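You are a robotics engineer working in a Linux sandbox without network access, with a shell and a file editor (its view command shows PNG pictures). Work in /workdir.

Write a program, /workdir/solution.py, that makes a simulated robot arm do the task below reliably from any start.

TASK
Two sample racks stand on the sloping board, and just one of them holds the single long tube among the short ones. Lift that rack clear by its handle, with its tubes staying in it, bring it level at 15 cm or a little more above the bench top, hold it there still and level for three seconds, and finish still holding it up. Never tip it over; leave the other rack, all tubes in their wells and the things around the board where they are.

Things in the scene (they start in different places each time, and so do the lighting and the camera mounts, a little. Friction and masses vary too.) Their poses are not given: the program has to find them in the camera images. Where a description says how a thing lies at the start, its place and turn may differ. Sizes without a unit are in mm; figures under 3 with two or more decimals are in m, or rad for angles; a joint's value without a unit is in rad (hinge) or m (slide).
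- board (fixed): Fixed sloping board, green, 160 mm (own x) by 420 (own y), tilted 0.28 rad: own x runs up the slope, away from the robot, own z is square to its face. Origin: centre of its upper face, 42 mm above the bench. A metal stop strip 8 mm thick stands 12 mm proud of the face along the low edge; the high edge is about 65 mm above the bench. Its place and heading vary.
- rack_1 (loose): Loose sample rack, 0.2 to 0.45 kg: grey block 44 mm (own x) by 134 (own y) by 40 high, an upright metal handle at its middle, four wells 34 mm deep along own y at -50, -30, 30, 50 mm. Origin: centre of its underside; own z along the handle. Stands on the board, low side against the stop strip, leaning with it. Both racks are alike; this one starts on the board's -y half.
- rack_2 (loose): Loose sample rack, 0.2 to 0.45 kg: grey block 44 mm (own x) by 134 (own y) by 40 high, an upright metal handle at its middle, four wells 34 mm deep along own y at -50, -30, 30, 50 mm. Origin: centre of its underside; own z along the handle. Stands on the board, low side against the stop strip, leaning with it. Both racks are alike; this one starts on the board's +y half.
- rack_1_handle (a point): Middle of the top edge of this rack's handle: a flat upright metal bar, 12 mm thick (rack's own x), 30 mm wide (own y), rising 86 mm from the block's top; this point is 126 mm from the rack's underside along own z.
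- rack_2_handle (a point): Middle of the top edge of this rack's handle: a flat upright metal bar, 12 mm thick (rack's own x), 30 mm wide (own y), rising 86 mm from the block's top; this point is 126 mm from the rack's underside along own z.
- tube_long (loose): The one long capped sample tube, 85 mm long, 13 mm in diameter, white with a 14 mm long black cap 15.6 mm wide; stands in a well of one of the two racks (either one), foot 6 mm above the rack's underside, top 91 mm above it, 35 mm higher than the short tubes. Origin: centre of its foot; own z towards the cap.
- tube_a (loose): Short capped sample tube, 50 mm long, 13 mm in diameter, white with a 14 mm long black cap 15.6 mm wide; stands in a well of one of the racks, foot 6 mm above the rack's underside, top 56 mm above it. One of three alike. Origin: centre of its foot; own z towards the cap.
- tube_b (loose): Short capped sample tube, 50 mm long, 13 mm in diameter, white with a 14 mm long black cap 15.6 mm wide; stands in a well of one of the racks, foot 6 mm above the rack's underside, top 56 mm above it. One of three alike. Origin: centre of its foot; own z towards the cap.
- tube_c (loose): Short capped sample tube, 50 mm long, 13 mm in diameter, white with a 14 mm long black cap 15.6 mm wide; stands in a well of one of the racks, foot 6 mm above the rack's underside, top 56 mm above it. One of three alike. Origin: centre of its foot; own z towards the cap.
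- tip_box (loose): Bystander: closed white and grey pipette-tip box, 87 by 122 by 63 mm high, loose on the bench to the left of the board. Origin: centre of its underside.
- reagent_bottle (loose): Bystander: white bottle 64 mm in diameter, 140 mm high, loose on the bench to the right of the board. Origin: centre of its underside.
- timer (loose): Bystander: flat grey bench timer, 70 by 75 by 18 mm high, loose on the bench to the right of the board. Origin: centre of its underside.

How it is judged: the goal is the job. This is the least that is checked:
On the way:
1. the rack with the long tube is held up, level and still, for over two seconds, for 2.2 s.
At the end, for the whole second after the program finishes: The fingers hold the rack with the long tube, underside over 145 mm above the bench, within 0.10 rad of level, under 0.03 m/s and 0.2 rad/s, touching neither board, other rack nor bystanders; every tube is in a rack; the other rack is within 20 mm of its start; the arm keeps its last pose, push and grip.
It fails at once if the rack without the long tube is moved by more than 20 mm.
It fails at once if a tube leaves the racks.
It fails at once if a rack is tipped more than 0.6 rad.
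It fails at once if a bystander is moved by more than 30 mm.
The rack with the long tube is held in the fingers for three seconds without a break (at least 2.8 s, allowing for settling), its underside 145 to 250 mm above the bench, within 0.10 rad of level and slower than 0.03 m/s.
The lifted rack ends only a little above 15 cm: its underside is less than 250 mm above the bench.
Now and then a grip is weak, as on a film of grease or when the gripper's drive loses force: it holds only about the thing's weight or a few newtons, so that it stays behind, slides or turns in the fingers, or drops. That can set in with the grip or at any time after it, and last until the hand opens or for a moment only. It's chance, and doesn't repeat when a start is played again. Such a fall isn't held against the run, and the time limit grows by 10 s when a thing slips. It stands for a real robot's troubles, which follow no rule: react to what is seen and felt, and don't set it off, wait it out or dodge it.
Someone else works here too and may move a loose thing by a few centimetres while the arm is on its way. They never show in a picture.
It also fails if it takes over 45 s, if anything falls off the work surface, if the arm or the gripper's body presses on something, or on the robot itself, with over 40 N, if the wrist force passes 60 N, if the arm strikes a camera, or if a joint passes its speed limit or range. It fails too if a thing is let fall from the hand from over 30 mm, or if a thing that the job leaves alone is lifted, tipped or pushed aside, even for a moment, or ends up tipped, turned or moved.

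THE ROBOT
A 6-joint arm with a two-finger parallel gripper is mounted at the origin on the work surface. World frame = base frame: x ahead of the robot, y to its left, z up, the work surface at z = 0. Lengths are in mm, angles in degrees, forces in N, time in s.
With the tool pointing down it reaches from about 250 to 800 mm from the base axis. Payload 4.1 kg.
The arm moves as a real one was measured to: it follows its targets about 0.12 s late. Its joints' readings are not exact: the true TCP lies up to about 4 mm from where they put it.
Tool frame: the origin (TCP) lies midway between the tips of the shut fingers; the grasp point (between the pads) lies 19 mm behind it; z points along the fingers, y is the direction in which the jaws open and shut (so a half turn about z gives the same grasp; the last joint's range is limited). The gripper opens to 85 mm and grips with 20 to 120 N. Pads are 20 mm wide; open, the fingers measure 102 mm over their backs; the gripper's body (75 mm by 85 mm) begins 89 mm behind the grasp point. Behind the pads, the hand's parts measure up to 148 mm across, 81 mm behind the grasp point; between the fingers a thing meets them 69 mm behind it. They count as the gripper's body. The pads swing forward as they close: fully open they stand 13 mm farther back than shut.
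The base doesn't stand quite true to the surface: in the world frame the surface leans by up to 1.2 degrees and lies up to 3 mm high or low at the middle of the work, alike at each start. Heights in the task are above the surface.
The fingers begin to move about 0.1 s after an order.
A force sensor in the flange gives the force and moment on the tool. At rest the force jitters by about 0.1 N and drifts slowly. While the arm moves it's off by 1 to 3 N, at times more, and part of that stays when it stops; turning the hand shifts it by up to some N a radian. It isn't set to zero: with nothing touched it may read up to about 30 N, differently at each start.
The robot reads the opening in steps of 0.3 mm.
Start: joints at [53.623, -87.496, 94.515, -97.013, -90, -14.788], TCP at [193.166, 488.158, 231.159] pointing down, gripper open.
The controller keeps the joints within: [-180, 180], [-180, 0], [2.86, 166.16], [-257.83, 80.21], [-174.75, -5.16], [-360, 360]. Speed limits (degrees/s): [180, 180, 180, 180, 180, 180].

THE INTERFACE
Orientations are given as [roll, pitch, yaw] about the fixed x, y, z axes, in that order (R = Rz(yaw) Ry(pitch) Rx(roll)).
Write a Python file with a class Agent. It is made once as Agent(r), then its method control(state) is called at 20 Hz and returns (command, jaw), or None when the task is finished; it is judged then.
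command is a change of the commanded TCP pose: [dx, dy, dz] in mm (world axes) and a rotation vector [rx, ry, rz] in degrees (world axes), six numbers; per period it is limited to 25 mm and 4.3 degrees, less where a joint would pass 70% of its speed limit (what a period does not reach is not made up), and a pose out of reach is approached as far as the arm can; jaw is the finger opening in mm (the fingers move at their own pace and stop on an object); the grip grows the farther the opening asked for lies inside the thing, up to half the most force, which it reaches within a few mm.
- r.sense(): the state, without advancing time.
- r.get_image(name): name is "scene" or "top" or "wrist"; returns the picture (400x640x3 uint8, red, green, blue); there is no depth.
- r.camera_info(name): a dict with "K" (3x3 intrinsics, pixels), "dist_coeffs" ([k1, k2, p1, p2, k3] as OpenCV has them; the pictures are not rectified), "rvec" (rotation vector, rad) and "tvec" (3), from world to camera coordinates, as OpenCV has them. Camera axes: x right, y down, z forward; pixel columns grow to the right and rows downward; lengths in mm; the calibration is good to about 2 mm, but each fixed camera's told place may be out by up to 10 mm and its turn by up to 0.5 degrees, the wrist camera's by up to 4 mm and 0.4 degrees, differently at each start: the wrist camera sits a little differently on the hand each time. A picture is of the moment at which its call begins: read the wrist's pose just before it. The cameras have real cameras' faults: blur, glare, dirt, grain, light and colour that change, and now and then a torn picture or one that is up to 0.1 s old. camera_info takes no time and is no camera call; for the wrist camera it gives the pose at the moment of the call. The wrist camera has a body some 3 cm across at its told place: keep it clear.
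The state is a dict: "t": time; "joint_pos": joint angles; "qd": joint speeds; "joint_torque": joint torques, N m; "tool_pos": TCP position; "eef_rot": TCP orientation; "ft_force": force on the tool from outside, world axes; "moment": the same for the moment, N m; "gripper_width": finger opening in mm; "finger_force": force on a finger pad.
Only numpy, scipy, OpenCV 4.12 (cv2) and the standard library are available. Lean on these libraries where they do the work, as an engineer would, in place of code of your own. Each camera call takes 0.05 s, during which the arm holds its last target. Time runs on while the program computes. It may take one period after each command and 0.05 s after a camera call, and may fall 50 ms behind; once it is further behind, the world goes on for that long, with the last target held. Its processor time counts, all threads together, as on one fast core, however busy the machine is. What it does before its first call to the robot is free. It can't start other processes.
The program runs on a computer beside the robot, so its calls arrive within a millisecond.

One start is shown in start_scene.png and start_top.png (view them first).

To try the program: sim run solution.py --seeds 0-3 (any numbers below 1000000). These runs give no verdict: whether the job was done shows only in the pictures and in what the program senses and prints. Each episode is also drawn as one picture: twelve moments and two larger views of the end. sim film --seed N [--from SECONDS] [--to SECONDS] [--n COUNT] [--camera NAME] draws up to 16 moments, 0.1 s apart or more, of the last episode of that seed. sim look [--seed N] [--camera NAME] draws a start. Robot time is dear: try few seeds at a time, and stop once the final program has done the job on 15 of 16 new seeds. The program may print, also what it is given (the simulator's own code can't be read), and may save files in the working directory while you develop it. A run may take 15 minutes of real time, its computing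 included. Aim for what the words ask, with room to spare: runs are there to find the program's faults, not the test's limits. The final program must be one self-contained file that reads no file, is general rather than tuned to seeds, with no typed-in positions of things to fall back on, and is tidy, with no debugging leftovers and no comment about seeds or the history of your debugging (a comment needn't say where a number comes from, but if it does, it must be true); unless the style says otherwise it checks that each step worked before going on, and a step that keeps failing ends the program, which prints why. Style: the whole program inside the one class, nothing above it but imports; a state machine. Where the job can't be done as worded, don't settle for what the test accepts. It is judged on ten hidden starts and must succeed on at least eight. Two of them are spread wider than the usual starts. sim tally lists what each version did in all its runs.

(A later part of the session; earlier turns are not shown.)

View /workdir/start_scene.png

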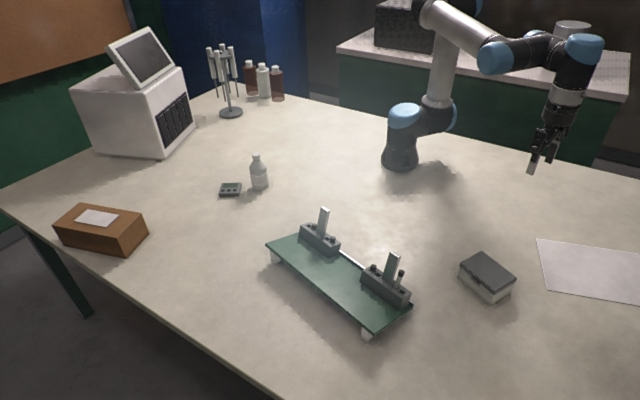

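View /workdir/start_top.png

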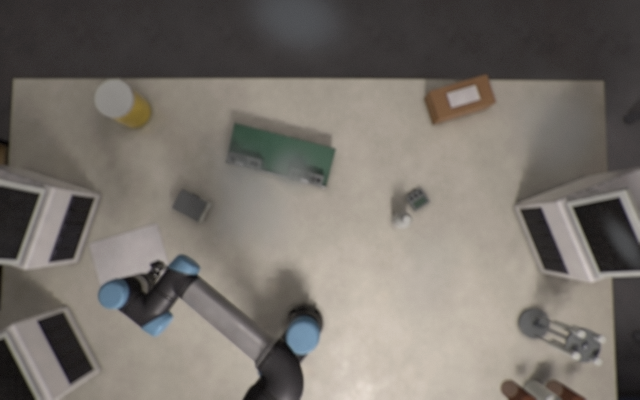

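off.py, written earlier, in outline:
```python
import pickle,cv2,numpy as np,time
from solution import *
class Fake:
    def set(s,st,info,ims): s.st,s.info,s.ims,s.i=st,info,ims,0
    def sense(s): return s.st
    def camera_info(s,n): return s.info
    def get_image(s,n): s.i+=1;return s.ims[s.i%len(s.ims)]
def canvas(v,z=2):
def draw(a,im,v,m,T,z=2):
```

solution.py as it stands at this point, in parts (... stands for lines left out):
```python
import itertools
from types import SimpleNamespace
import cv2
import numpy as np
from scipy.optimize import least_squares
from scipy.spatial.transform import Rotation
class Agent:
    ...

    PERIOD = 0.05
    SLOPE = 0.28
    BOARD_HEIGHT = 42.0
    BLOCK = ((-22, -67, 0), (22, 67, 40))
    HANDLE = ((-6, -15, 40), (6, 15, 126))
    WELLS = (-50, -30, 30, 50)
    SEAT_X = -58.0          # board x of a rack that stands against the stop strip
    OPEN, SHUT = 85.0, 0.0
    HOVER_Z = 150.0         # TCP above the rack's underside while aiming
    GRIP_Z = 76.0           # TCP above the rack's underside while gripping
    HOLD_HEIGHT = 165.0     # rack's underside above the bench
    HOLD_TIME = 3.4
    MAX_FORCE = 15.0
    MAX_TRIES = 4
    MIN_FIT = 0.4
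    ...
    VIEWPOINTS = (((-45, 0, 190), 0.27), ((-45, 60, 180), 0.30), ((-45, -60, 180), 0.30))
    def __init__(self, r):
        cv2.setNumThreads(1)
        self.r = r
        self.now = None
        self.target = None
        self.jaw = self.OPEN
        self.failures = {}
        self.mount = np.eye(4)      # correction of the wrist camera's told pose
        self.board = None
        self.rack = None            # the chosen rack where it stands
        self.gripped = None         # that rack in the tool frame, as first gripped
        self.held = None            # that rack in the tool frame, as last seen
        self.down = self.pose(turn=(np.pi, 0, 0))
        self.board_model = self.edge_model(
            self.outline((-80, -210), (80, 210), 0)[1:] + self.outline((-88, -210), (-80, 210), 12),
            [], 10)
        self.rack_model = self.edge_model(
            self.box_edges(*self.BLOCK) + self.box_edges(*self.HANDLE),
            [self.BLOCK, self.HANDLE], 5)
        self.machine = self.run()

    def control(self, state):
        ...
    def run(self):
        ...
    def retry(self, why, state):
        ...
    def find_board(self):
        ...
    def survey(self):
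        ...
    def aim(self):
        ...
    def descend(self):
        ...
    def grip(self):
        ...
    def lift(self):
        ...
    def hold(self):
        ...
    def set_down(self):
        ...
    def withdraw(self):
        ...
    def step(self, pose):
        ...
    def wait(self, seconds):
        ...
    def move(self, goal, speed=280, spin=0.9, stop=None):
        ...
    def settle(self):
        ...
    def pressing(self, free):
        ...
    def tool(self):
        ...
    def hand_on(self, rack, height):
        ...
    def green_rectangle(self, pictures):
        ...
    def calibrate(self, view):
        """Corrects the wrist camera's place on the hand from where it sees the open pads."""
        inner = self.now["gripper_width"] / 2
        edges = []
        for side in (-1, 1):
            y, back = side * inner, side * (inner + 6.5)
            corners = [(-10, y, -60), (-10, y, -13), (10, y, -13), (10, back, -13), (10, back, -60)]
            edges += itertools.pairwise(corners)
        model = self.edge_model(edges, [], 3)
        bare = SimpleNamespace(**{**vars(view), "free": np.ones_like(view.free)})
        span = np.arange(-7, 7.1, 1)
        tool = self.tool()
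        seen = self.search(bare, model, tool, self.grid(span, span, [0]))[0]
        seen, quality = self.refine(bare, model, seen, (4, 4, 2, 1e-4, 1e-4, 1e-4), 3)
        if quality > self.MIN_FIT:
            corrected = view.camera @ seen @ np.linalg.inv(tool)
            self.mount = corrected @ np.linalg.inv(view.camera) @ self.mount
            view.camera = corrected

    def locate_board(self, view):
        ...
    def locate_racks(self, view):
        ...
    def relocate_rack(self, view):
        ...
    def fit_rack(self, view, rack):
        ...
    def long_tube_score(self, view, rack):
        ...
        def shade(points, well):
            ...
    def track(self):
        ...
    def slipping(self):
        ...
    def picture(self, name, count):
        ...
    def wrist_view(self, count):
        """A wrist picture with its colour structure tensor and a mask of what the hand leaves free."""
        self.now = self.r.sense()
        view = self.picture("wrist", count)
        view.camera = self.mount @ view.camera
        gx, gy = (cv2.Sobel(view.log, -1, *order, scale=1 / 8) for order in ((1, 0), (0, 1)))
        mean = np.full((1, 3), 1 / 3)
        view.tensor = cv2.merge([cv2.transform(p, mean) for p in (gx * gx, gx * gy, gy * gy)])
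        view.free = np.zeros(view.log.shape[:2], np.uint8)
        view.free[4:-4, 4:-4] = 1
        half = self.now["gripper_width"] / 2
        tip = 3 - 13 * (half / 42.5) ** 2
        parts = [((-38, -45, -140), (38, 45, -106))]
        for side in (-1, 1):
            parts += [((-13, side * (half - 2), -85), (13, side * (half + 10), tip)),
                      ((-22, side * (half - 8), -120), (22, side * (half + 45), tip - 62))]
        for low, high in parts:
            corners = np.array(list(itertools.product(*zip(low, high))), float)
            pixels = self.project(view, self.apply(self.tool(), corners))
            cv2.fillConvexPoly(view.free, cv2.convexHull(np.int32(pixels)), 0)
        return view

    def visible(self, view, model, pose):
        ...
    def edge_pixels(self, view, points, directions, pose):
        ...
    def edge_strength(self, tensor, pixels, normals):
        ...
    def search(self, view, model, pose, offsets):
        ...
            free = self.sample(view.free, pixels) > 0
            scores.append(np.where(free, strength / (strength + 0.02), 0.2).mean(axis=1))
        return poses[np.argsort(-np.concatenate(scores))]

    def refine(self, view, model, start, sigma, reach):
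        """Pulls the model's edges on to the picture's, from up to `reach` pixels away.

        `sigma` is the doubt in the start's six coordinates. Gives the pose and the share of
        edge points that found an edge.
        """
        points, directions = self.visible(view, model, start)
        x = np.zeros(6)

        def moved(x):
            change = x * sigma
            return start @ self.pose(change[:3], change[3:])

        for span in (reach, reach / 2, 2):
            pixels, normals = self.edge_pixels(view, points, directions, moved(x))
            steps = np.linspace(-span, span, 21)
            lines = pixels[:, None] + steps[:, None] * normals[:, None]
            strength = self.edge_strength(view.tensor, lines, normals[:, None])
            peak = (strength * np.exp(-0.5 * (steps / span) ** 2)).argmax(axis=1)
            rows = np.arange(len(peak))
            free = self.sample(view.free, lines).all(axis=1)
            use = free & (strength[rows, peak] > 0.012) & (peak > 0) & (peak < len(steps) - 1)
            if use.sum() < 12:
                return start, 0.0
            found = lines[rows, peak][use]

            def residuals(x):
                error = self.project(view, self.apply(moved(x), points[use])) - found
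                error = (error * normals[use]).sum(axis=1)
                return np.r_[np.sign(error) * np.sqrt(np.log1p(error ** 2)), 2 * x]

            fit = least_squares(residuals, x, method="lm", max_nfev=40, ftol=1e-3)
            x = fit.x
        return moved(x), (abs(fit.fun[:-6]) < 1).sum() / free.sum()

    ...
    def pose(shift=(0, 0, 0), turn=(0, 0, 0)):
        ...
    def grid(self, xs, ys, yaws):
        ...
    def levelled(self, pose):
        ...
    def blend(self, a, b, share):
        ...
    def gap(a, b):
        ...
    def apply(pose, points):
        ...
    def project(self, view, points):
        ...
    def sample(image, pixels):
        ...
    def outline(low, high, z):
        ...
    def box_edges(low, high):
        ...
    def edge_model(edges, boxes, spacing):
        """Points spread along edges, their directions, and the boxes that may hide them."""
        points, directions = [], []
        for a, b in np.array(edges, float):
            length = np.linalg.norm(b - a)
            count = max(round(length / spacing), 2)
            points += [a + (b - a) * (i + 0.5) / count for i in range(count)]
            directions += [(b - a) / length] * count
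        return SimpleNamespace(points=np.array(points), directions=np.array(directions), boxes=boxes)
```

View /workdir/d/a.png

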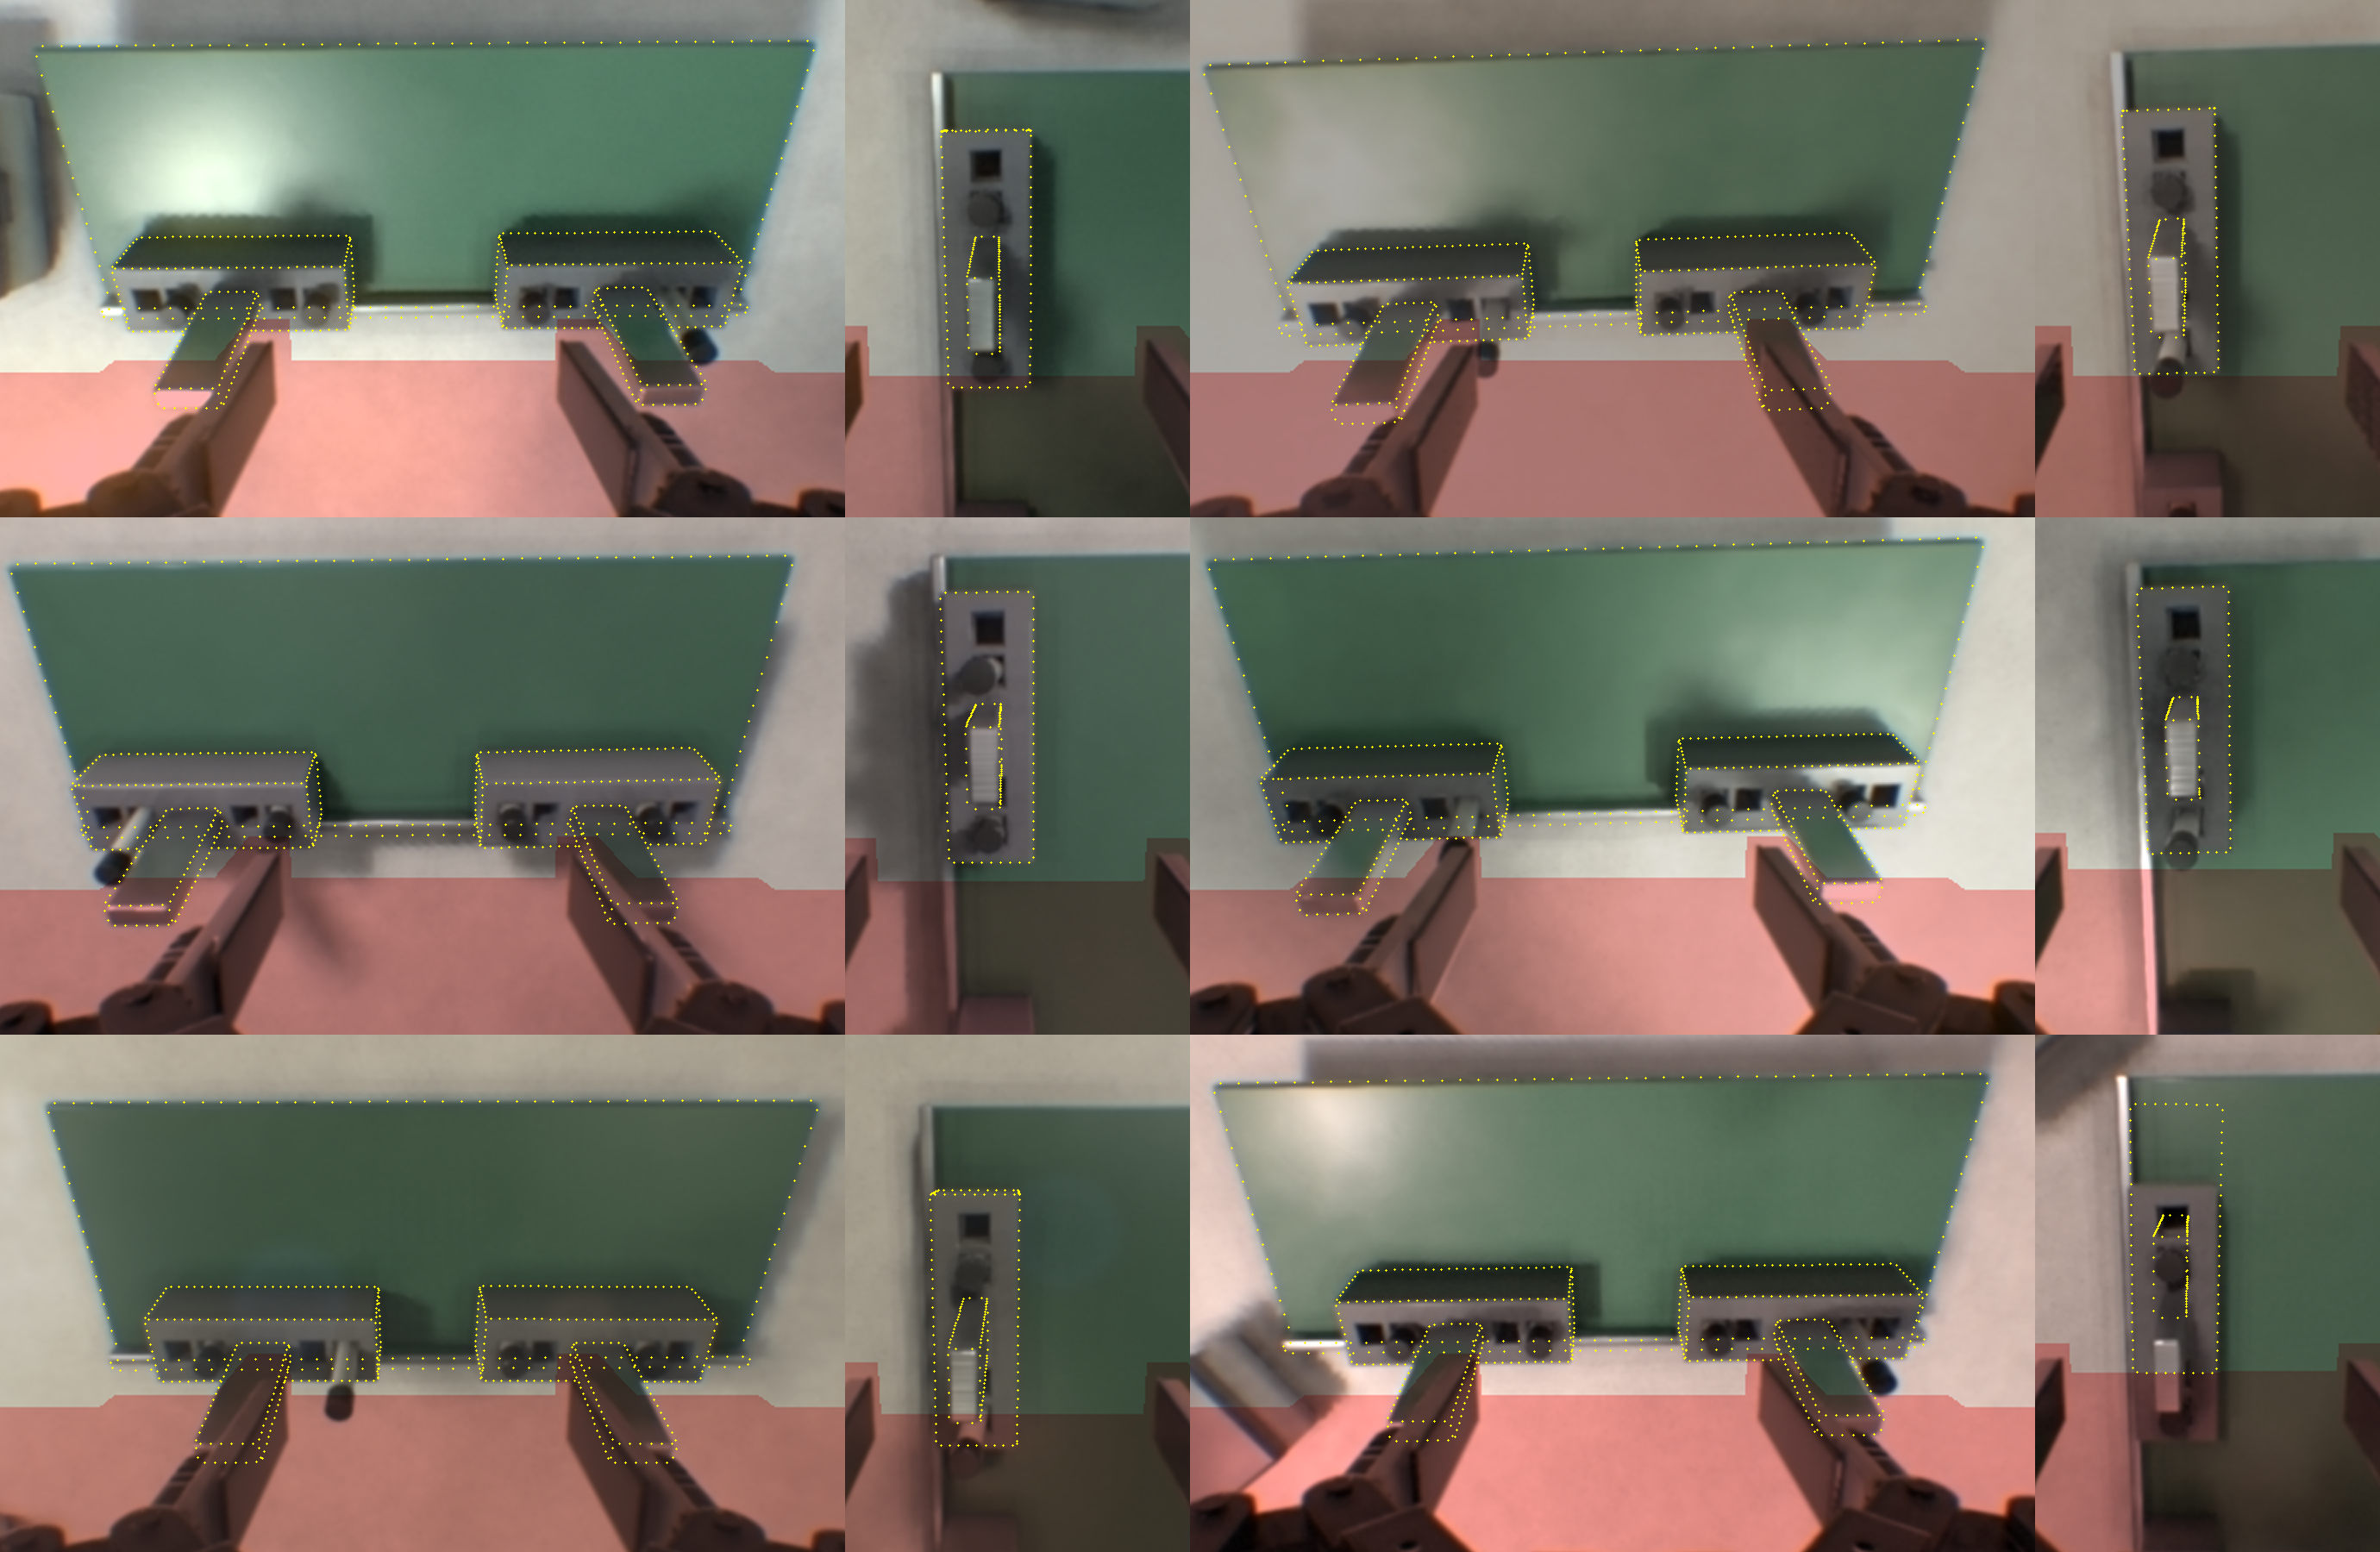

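```bash
cd /workdir; python3 - <<'E'
s=open('solution.py').read()
def rep(a,b):
    global s
    assert s.count(a)==1,a
    s=s.replace(a,b)
rep('SEAT_X = -58.0','SEAT_X = -54.0')
rep('''        self.board_model = self.edge_model(
            self.outline((-80, -210), (80, 210), 0)[1:] + self.outline((-88, -210), (-80, 210), 12),
            [], 10)
        self.rack_model = self.edge_model(
            self.box_edges(*self.BLOCK) + self.box_edges(*self.HANDLE),
            [self.BLOCK, self.HANDLE], 5)
''','''        face = self.outline((-76, -210), (80, 210), 0)[1:]
        strip = self.outline((-84, -210), (-76, 210), 12)[2:3]
        self.board_model = self.edge_model(face + strip, [], (4, 10, 10))
        wells = [edge for y in self.WELLS for edge in self.outline((-8, y - 8), (8, y + 8), 40)]
        self.rack_model = self.edge_model(
            self.box_edges(*self.BLOCK) + self.box_edges(*self.HANDLE) + wells,
            [self.BLOCK, self.HANDLE], (3, 6, 10))
''')
rep('self.edge_model(edges, [], 3)','self.edge_model(edges, [], (2, 1.5, 4))')
rep('''        parts = [((-38, -45, -140), (38, 45, -106))]
        for side in (-1, 1):
            parts += [((-13, side * (half - 2), -85), (13, side * (half + 10), tip)),
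                      ((-22, side * (half - 8), -120), (22, side * (half + 45), tip - 62))]
''','''        parts = [((-13, -90, -130), (13, 90, tip - 70))]
        parts += [((-13, side * (half - 2), -90), (13, side * (half + 10), tip)) for side in (-1, 1)]
''')
rep('''        """Points spread along edges, their directions, and the boxes that may hide them."""''','''        """Points spread along edges (`spacing` by axis), and the boxes that may hide them."""''')
rep('round(length / spacing)','round(np.linalg.norm((b - a) / spacing))')
rep('''        return moved(x), (abs(fit.fun[:-6]) < 1).sum() / free.sum()
''','''        matched = np.zeros(len(points), bool)
        matched[use] = abs(fit.fun[:-6]) < 1
        groups = [free & (directions[:, axis] != 0) for axis in (0, 1)]
        return moved(x), min(matched[group].sum() / max(group.sum(), 1) for group in groups)
''')
rep('''Gives the pose and the share of
        edge points that found an edge.''','''Gives the pose and the share of
        points that found an edge, among the edges along x or those along y, whichever is less.''')
open('solution.py','w').write(s)
E
python3 off.py; cat solution.py hook.py > dev.py; sim run dev.py --seeds 0-3
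```

```text
0 [664.   128.    42.     0.   -16.04   5.  ] 0.7031309604644775
 mount [-2.3   2.14 -0.97]
 board [655.36 123.78  42.43  -0.06 -16.31   8.45] 0.6904761904761905
 rack [-53.39 113.37  -0.31   0.11  -0.14  -0.05] 0.8260869565217391 0.31839466
 rack [ -52.85 -114.04   -0.     -0.11   -0.07   -0.01] 0.7717391304347826 0.77875185
 t 0.3972545889999999
 aim [ 2.22 -0.61  0.44 -0.13  0.44  0.14] 0.8235294117647058 0.23887265299999982
1 [622.   -22.    42.     0.   -16.04  15.  ] 0.6444072723388672
 mount [ 0.34  0.23 -2.53]
 board [617.67 -17.73  43.81   0.09 -16.09  16.63] 0.7619047619047619
 rack [-54.9  123.19  -0.14  -0.     0.15   0.14] 0.8421052631578947 0.9746053
 rack [ -55.14 -112.08    1.18   -0.15   -0.41    0.4 ] 0.8275862068965517 -0.0061473846
 t 0.3873649269999997
 aim [ 1.9  -0.91  1.29 -0.   -0.43 -0.06] 0.7 0.22294497499999988
2 [598.    38.    42.     0.   -16.04  -7.5 ] 0.6669148206710815
 mount [ 0.84  2.71 -0.26]
 board [579.99  35.46  42.59   0.01 -16.3   -7.85] 0.6923076923076923
 rack [-54.83 100.15  -0.3   -0.    -0.25  -0.09] 0.8390804597701149 0.6554332
 rack [-54.46 -97.51   1.07  -0.01  -0.26  -0.49] 0.8214285714285714 -0.45710564
 t 0.3499155250000001
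 aim [ 2.22  0.4  -0.09 -0.08  0.33 -0.05] 0.6 0.19236456000000013
3 [ 604.   -100.     42.      0.    -16.04  -20.  ] 0.6227045059204102
 mount [ 1.68  2.32 -1.2 ]
 board [600.51 -89.45  44.52   0.22 -16.16 -18.23] 0.6626506024096386
 rack [-53.93 -89.85   0.45  -0.07   0.05  -0.05] 0.8651685393258427 -0.3097906
 rack [-53.81 111.69   0.93   0.06  -0.19   0.09] 0.7555555555555555 0.62066364
 t 0.3188138920000001
 aim [ 0.39 -1.1  -0.55 -0.1   0.36 -0.14] 0.6857142857142857 0.16485501399999958
4 [652.    68.    42.     0.   -16.04 -27.5 ] 0.6710162162780762
 mount [ 0.22 -1.17  0.82]
 board [653.01  70.46  42.86   0.04 -16.   -24.4 ] 0.7738095238095238
 rack [ -55.71 -116.38   -0.63   -0.11   -0.21   -0.19] 0.8478260869565217 0.47724247
 rack [-55.26 129.63  -0.92   0.12  -0.17  -0.13] 0.7368421052631579 0.33376265
 t 0.31054682899999975
 aim [ 2.9  -1.05 -0.21  0.03 -0.2  -0.16] 0.7142857142857143 0.20364290799999996
5 [592.   134.    42.     0.   -16.04 -15.  ] 0.6998903751373291
 mount [ 1.19 -3.19 -1.01]
 board [581.95 141.85  41.57   0.06 -16.49 -12.89] 0.7619047619047619
 rack [-52.14  88.17   0.93   0.03  -0.18  -0.11] 0.75 -0.057092667
 rack [ -54.29 -115.65    0.51   -0.14    0.06   -0.49] 0.7608695652173914 0.90650463
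 t 0.30445018899999976
 aim [ 1.03 -0.29 -0.9  -0.19  0.11 -0.48] 0.8117647058823529 0.1893211130000001
seed 0: ran (17.32 s, 0.42 s of it while the program computed)
  peaks (forces smoothed over 0.04 s; joint_speed as a share of its limit): {'wrist_N': 6.1, 'joint_speed': 0.34}
  printed:
    0.00 find_board [ 2.97  5.42 -9.07] 85.466 0.0
    0.42 survey [ 2.81  5.43 -9.11] 85.466 0.0
       fit [559.63 -85.39 234.56] [-180.     15.47  -20.  ] 1.0
       fit [601.61 -88.57  43.92] [ -0.08 -16.45 -18.36] 0.61
       fit [ 522.58 -158.6    27.75] [ -0.15 -16.23 -18.08] 0.83
       fit [586.64  33.01  30.41] [ -0.11 -16.54 -18.01] 0.73
       tube -0.17
       tube 0.51
    3.22 aim [  8.44  -2.01 -11.11] 84.86200000000001 0.0
       fit [586.9   31.66  30.83] [ -0.13 -16.71 -18.21] 0.8
    5.79 descend [ 2.79  5.   -9.32] 84.86200000000001 0.0
       fit [587.44  31.37  29.76] [ -0.26 -16.85 -18.17] 0.88
    7.62 grip [ 2.69  5.9  -9.3 ] 84.86200000000001 0.0
    9.12 lift [-0.52  6.14 -5.57] 10.570000000000002 59.3
    12.62 hold [  2.41   5.82 -13.33] 10.570000000000002 58.5
    16.0 s: done: the rack is 162 mm above the bench, 0.008 rad from level
    id 2.97
seed 1: ran (16.97 s, 0.38 s of it while the program computed)
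  peaks (forces smoothed over 0.04 s; joint_speed as a share of its limit): {'wrist_N': 3.15, 'joint_speed': 0.49}
  printed:
    0.00 find_board [ 0.73 -5.37 -2.34] 85.466 0.0
    0.40 survey [ 0.91 -5.33 -2.4 ] 85.466 0.0
       fit [617.56 126.22 233.82] [-180.     15.47    5.  ] 1.0
       fit [655.24 124.52  42.47] [ -0.   -16.69   8.51] 0.66
       fit [588.7  229.02  28.22] [ -0.05 -16.89   8.56] 0.82
       fit [621.87   4.18  28.13] [ -0.11 -16.66   8.61] 0.71
       tube -0.16
       tube 0.72
    2.80 aim [-3.38 -5.15 -2.  ] 84.86200000000001 0.0
       fit [621.55   3.19  29.81] [ -0.31 -16.66   8.78] 0.79
    5.39 descend [ 1.33 -2.71 -0.96] 84.86200000000001 0.0
       fit [621.45   3.27  29.23] [ -0.25 -16.86   8.47] 0.84
    7.17 grip [ 1.16 -3.26 -1.22] 84.86200000000001 0.0
    8.68 lift [ 0.78 -3.17  1.26] 10.570000000000002 59.6
    12.18 hold [ 2.26 -3.7  -5.21] 10.570000000000002 58.9
    15.7 s: done: the rack is 164 mm above the bench, 0.007 rad from level
    id 0.73
seed 2: ran (17.05 s, 0.5 s of it while the program computed)
  peaks (forces smoothed over 0.04 s; joint_speed as a share of its limit): {'wrist_N': 4.82, 'joint_speed': 0.35}
  printed:
    0.00 find_board [-0.22 -1.88 -7.83] 85.466 0.0
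    0.42 survey [-0.05 -1.86 -7.89] 85.466 0.0
       fit [550.45  43.25 233.29] [-180.     15.47   -7.5 ] 1.0
       fit [580.91  36.2   42.9 ] [ -0.06 -16.25  -7.89] 0.81
       fit [541.84 142.07  27.54] [ -0.   -16.38  -7.91] 0.8
       fit [514.1  -53.89  27.21] [ -0.05 -16.31  -8.12] 0.86
       tube 0.69
       tube -0.22
    2.82 aim [-1.89 -3.03 -7.64] 84.86200000000001 0.0
       fit [543.64 142.61  28.21] [ -0.09 -16.47  -7.82] 0.69
    5.39 descend [-0.28 -2.04 -7.17] 84.86200000000001 0.0
       fit [543.8  142.37  27.38] [ -0.08 -17.16  -7.87] 0.83
    7.25 grip [-1.1  -1.67 -7.17] 84.86200000000001 0.0
    8.75 lift [-2.06 -1.68 -5.41] 11.476 20.6
    12.35 hold [  0.24  -1.81 -12.01] 10.268 66.5
    15.8 s: done: the rack is 165 mm above the bench, 0.009 rad from level
    id -0.22
seed 3: ran (17.57 s, 0.47 s of it while the program computed)
  peaks (forces smoothed over 0.04 s; joint_speed as a share of its limit): {'wrist_N': 6.89, 'joint_speed': 0.4}
  printed:
    0.00 find_board [2.62 0.13 0.51] 85.466 0.0
    0.46 survey [2.6  0.26 0.5 ] 85.466 0.0
       fit [579.37 -33.79 234.35] [-180.     15.47   15.  ] 1.0
       fit [618.23 -16.74  43.71] [  0.09 -16.24  16.71] 0.45
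       fit [531.45  85.85  28.3 ] [  0.11 -15.77  16.69] 0.9
       fit [ 598.   -140.35   28.22] [ -0.13 -15.93  17.15] 0.81
       tube 1.0
       tube -0.44
    3.16 aim [ 2.99 -1.05 -0.64] 84.86200000000001 0.0
       fit [534.31  85.12  29.32] [ -0.13 -16.06  16.98] 0.74
    5.78 descend [2.5  0.14 0.19] 84.86200000000001 0.0
       fit [534.63  85.69  27.96] [ -0.09 -16.77  16.61] 0.81
    7.57 grip [1.79 0.08 0.11] 84.86200000000001 0.0
    9.07 lift [-1.8   0.22  4.78] 10.570000000000002 59.0
    12.77 hold [ 1.63  0.46 -4.21] 10.570000000000002 58.5
    16.3 s: done: the rack is 169 mm above the bench, 0.011 rad from level
    id 2.62
seed 0 drawn, picture: /workdir/pics/film_16_0.png
seed 1 drawn, picture: /workdir/pics/film_16_1.png
seed 2 drawn, picture: /workdir/pics/film_16_2.png
seed 3 drawn, picture: /workdir/pics/film_16_3.png
4 run
```

View /workdir/pics/film_16_0.png

```bash
cd /workdir; cat > tr.py <<'E'
from off import *
import sys
out=[]
for id in sys.argv[1:]:
    o=pickle.load(open(f'd/r{id}.pkl','rb'));print(id)
    H0=o['tr'][2][2]
    for i,(st,n,H,q) in enumerate(o['tr']):
        if i%3==0: print(f"{st['t']:.2f}",n,st['ft_force'],round(st['gripper_width'],1),round(st['finger_force']),desc(np.linalg.inv(H0)@H),round(q,2))
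    f=Fake();a=Agent(f);a.mount=o['mount'];row=[]
    L=[l for l in o['log'] if l[1] in('grip','lift','hold')]
    for j in (None,2,-1):
        l=L[j] if j else [l for l in o['log'] if l[1]=='survey'][0]
        f.set(l[2],l[3],[l[4]]);v=a.wrist_view(1);im=canvas(v)
        if j: draw(a,im,v,a.rack_model,a.tool()@o['tr'][j][2]);im=im[:,380:900]
        row.append(im)
    out.append(np.hstack(row))
cv2.imwrite('d/a.png',np.vstack(out)[...,::-1])
E
python3 tr.py 2.97 -0.22
```

View /workdir/d/a.png

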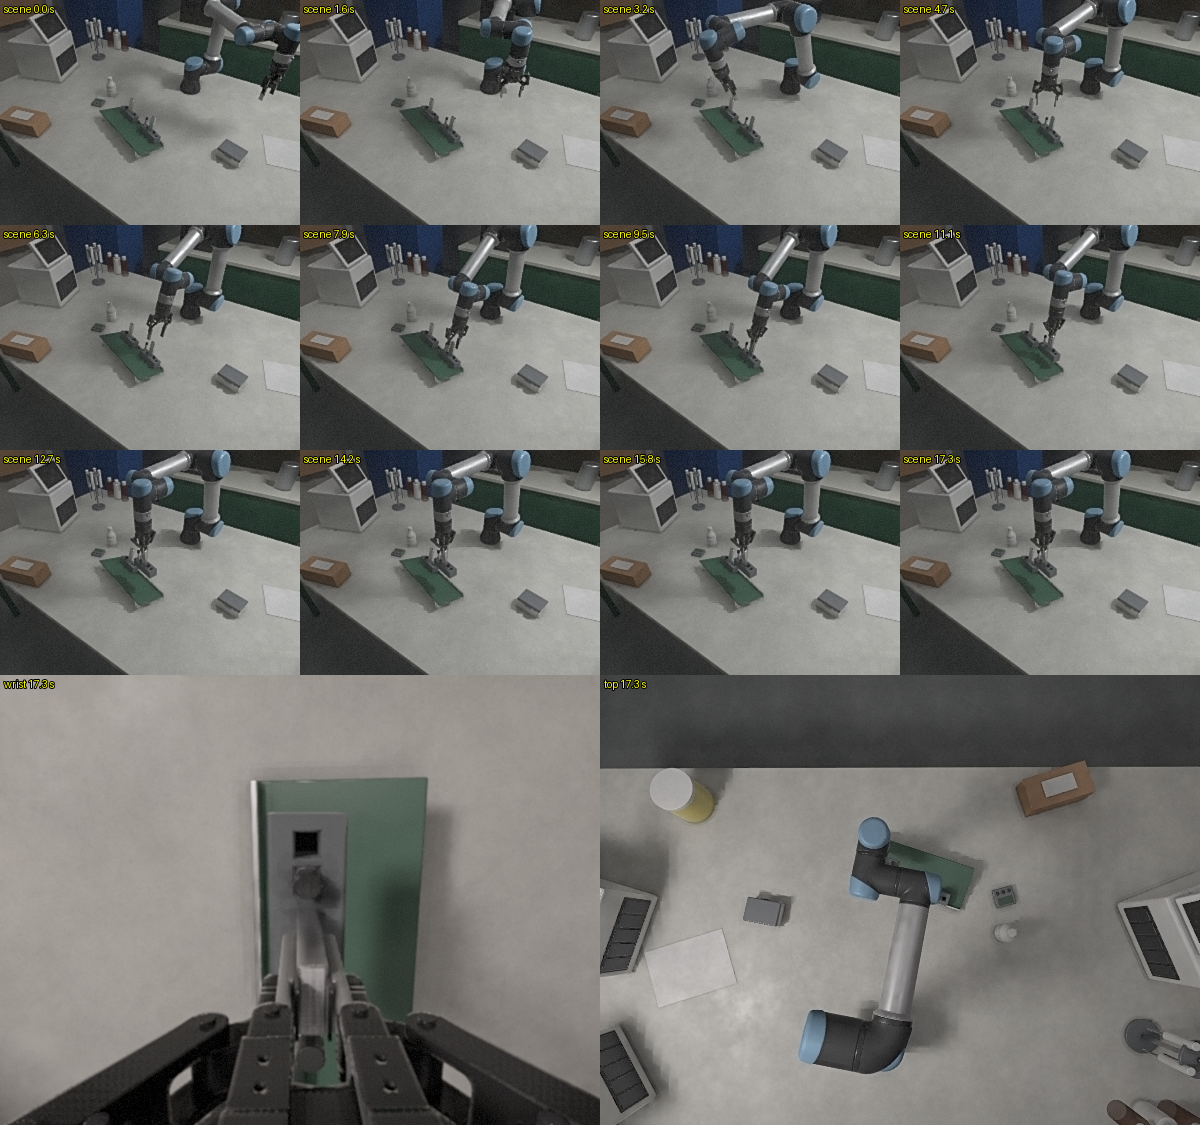

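```text
2.97
9.02 grip [-0.46  6.33 -5.36] 10.6 59 [ 0.03  0.22 -0.74  0.33 -0.03 -0.02] 0.82
9.17 lift [-0.54  6.24 -5.37] 10.6 59 [-0.02 -0.06 -0.08 -0.13  0.01  0.02] 0.8
9.47 lift [  3.83   4.99 -14.07] 10.6 58 [ 0.08  0.25 -0.28  0.22  0.04 -0.02] 0.82
9.77 lift [  2.62   5.57 -14.03] 10.6 58 [-0.1   0.46 -0.11  0.24  0.08  0.03] 0.82
10.07 lift [  2.96   5.84 -14.24] 10.6 58 [-0.13  0.53  0.17  0.14  0.11  0.05] 0.84
10.37 lift [  2.55   5.2  -13.69] 10.6 58 [-0.28  0.65  0.92  0.26  0.15  0.06] 0.85
10.67 lift [  2.97   5.31 -13.66] 10.6 58 [-0.59  0.76  2.52  0.18  0.16  0.06] 0.85
10.97 lift [  2.83   5.86 -14.23] 10.6 58 [-0.5   0.77  3.12  0.06  0.21  0.02] 0.72
11.27 lift [  1.97   5.58 -13.35] 10.6 58 [-2.12 -0.07 12.91 -1.86  0.17  0.01] 0.71
11.57 lift [  2.21   5.78 -13.84] 10.6 58 [-2.88 -1.4  20.63 -3.86  0.11  0.09] 0.57
11.87 lift [  1.52   5.31 -13.63] 10.6 58 [-2.62 -0.45 14.45 -2.44  0.14  0.17] 0.57
12.17 lift [  2.41   5.42 -13.8 ] 10.6 58 [-1.62  1.23  4.73  0.04  0.22  0.22] 0.66
12.82 hold [  2.31   5.84 -13.61] 10.6 58 [-0.84  1.13 -0.6   0.19  0.3   0.13] 0.71
13.12 hold [  2.43   5.79 -13.46] 10.6 58 [-0.87  1.15 -1.41  0.27  0.29  0.06] 0.67
13.42 hold [  2.28   5.86 -13.43] 10.6 58 [-0.92  1.14 -2.33  0.26  0.27  0.  ] 0.73
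13.72 hold [  2.23   5.84 -13.43] 10.6 58 [-0.97  1.13 -2.63  0.21  0.3  -0.02] 0.75
14.02 hold [  2.35   5.84 -13.25] 10.6 58 [-1.03  1.13 -2.98  0.24  0.33 -0.02] 0.65
14.32 hold [  2.21   5.96 -13.27] 10.6 58 [-0.99  1.16 -2.42  0.28  0.34 -0.05] 0.73
14.62 hold [  2.34   5.85 -13.28] 10.6 58 [-0.99  1.14 -2.58  0.19  0.35 -0.08] 0.71
14.92 hold [  2.42   5.74 -13.42] 10.6 58 [-0.99  1.13 -2.35  0.2   0.35 -0.09] 0.67
15.22 hold [  2.32   5.84 -13.47] 10.6 58 [-1.01  1.15 -2.33  0.23  0.34 -0.12] 0.67
15.52 hold [  2.14   5.61 -13.37] 10.6 58 [-0.99  1.14 -2.33  0.24  0.35 -0.12] 0.73
15.82 hold [  2.22   5.73 -13.26] 10.6 58 [-1.05  1.14 -2.57  0.21  0.36 -0.12] 0.69
-0.22
8.65 grip [-1.52 -1.74 -5.43] 11.5 27 [-0.04 -0.03 -0.03 -0.    0.05  0.01] 0.82
8.80 lift [-2.05 -1.69 -5.39] 11.5 20 [ 0.01 -0.09 -0.14 -0.09 -0.02 -0.02] 0.87
9.10 lift [-0.56 -1.43 -9.57] 11.5 19 [ 0.12  0.08 -0.16 -0.12 -0.08 -0.  ] 0.85
9.40 lift [ -0.16  -1.4  -11.23] 10.3 66 [ 0.2   0.   -2.83 -0.37 -0.15 -0.05] 0.82
9.70 lift [  0.29  -1.91 -11.22] 10.3 66 [ 0.28 -0.01 -3.38 -0.63 -0.25 -0.09] 0.75
10.00 lift [ -0.4   -1.7  -10.93] 10.3 66 [ 0.3   0.02 -2.95 -0.65 -0.33 -0.11] 0.75
10.30 lift [ -0.22  -1.88 -12.13] 10.3 66 [ 0.33  0.05 -3.18 -0.53 -0.42 -0.13] 0.73
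10.60 lift [ -0.7   -1.58 -11.65] 10.3 66 [ 0.27  0.05 -1.81 -0.63 -0.45 -0.18] 0.75
10.90 lift [ -0.25  -1.84 -10.51] 10.3 67 [ 0.04  0.19  0.62 -0.31 -0.52 -0.25] 0.88
11.20 lift [ -0.31  -1.33 -10.84] 10.3 66 [ 0.13  0.17 -0.86 -0.1  -0.61 -0.34] 0.89
11.50 lift [ -0.5   -1.78 -11.88] 10.3 66 [ 0.35  0.18 -0.74 -0.11 -0.65 -0.33] 0.89
11.80 lift [ -0.44  -1.53 -10.84] 10.3 66 [ 0.22  0.19 -0.34 -0.15 -0.68 -0.3 ] 0.88
12.45 hold [  0.08  -1.73 -12.12] 10.3 66 [ 0.21  0.18  0.48 -0.3  -0.66 -0.29] 0.89
12.75 hold [  0.1   -1.68 -12.04] 10.3 66 [ 0.2   0.17  0.84 -0.35 -0.62 -0.3 ] 0.93
13.05 hold [  0.12  -1.6  -11.98] 10.3 66 [ 0.19  0.16  0.75 -0.33 -0.58 -0.28] 0.91
13.35 hold [ -0.13  -1.86 -12.12] 10.3 66 [ 0.15  0.16  0.97 -0.32 -0.54 -0.27] 0.92
13.65 hold [ -0.01  -1.71 -11.88] 10.3 66 [ 0.13  0.17  0.69 -0.31 -0.54 -0.29] 0.91
13.95 hold [ -0.02  -1.76 -12.1 ] 10.3 66 [ 0.15  0.17  0.75 -0.32 -0.52 -0.29] 0.93
14.25 hold [  0.21  -1.72 -11.99] 10.3 66 [ 0.09  0.17  0.65 -0.32 -0.49 -0.28] 0.91
14.55 hold [ -0.01  -1.7  -12.11] 10.3 66 [ 0.1   0.17  0.5  -0.29 -0.47 -0.29] 0.91
14.85 hold [ -0.01  -1.75 -12.  ] 10.3 66 [ 0.09  0.15  0.63 -0.41 -0.44 -0.28] 0.91
15.15 hold [ -0.07  -1.57 -11.78] 10.3 66 [ 0.06  0.16  0.84 -0.32 -0.41 -0.28] 0.91
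15.45 hold [  0.12  -1.75 -11.81] 10.3 66 [ 0.05  0.12  0.63 -0.44 -0.39 -0.28] 0.91
```

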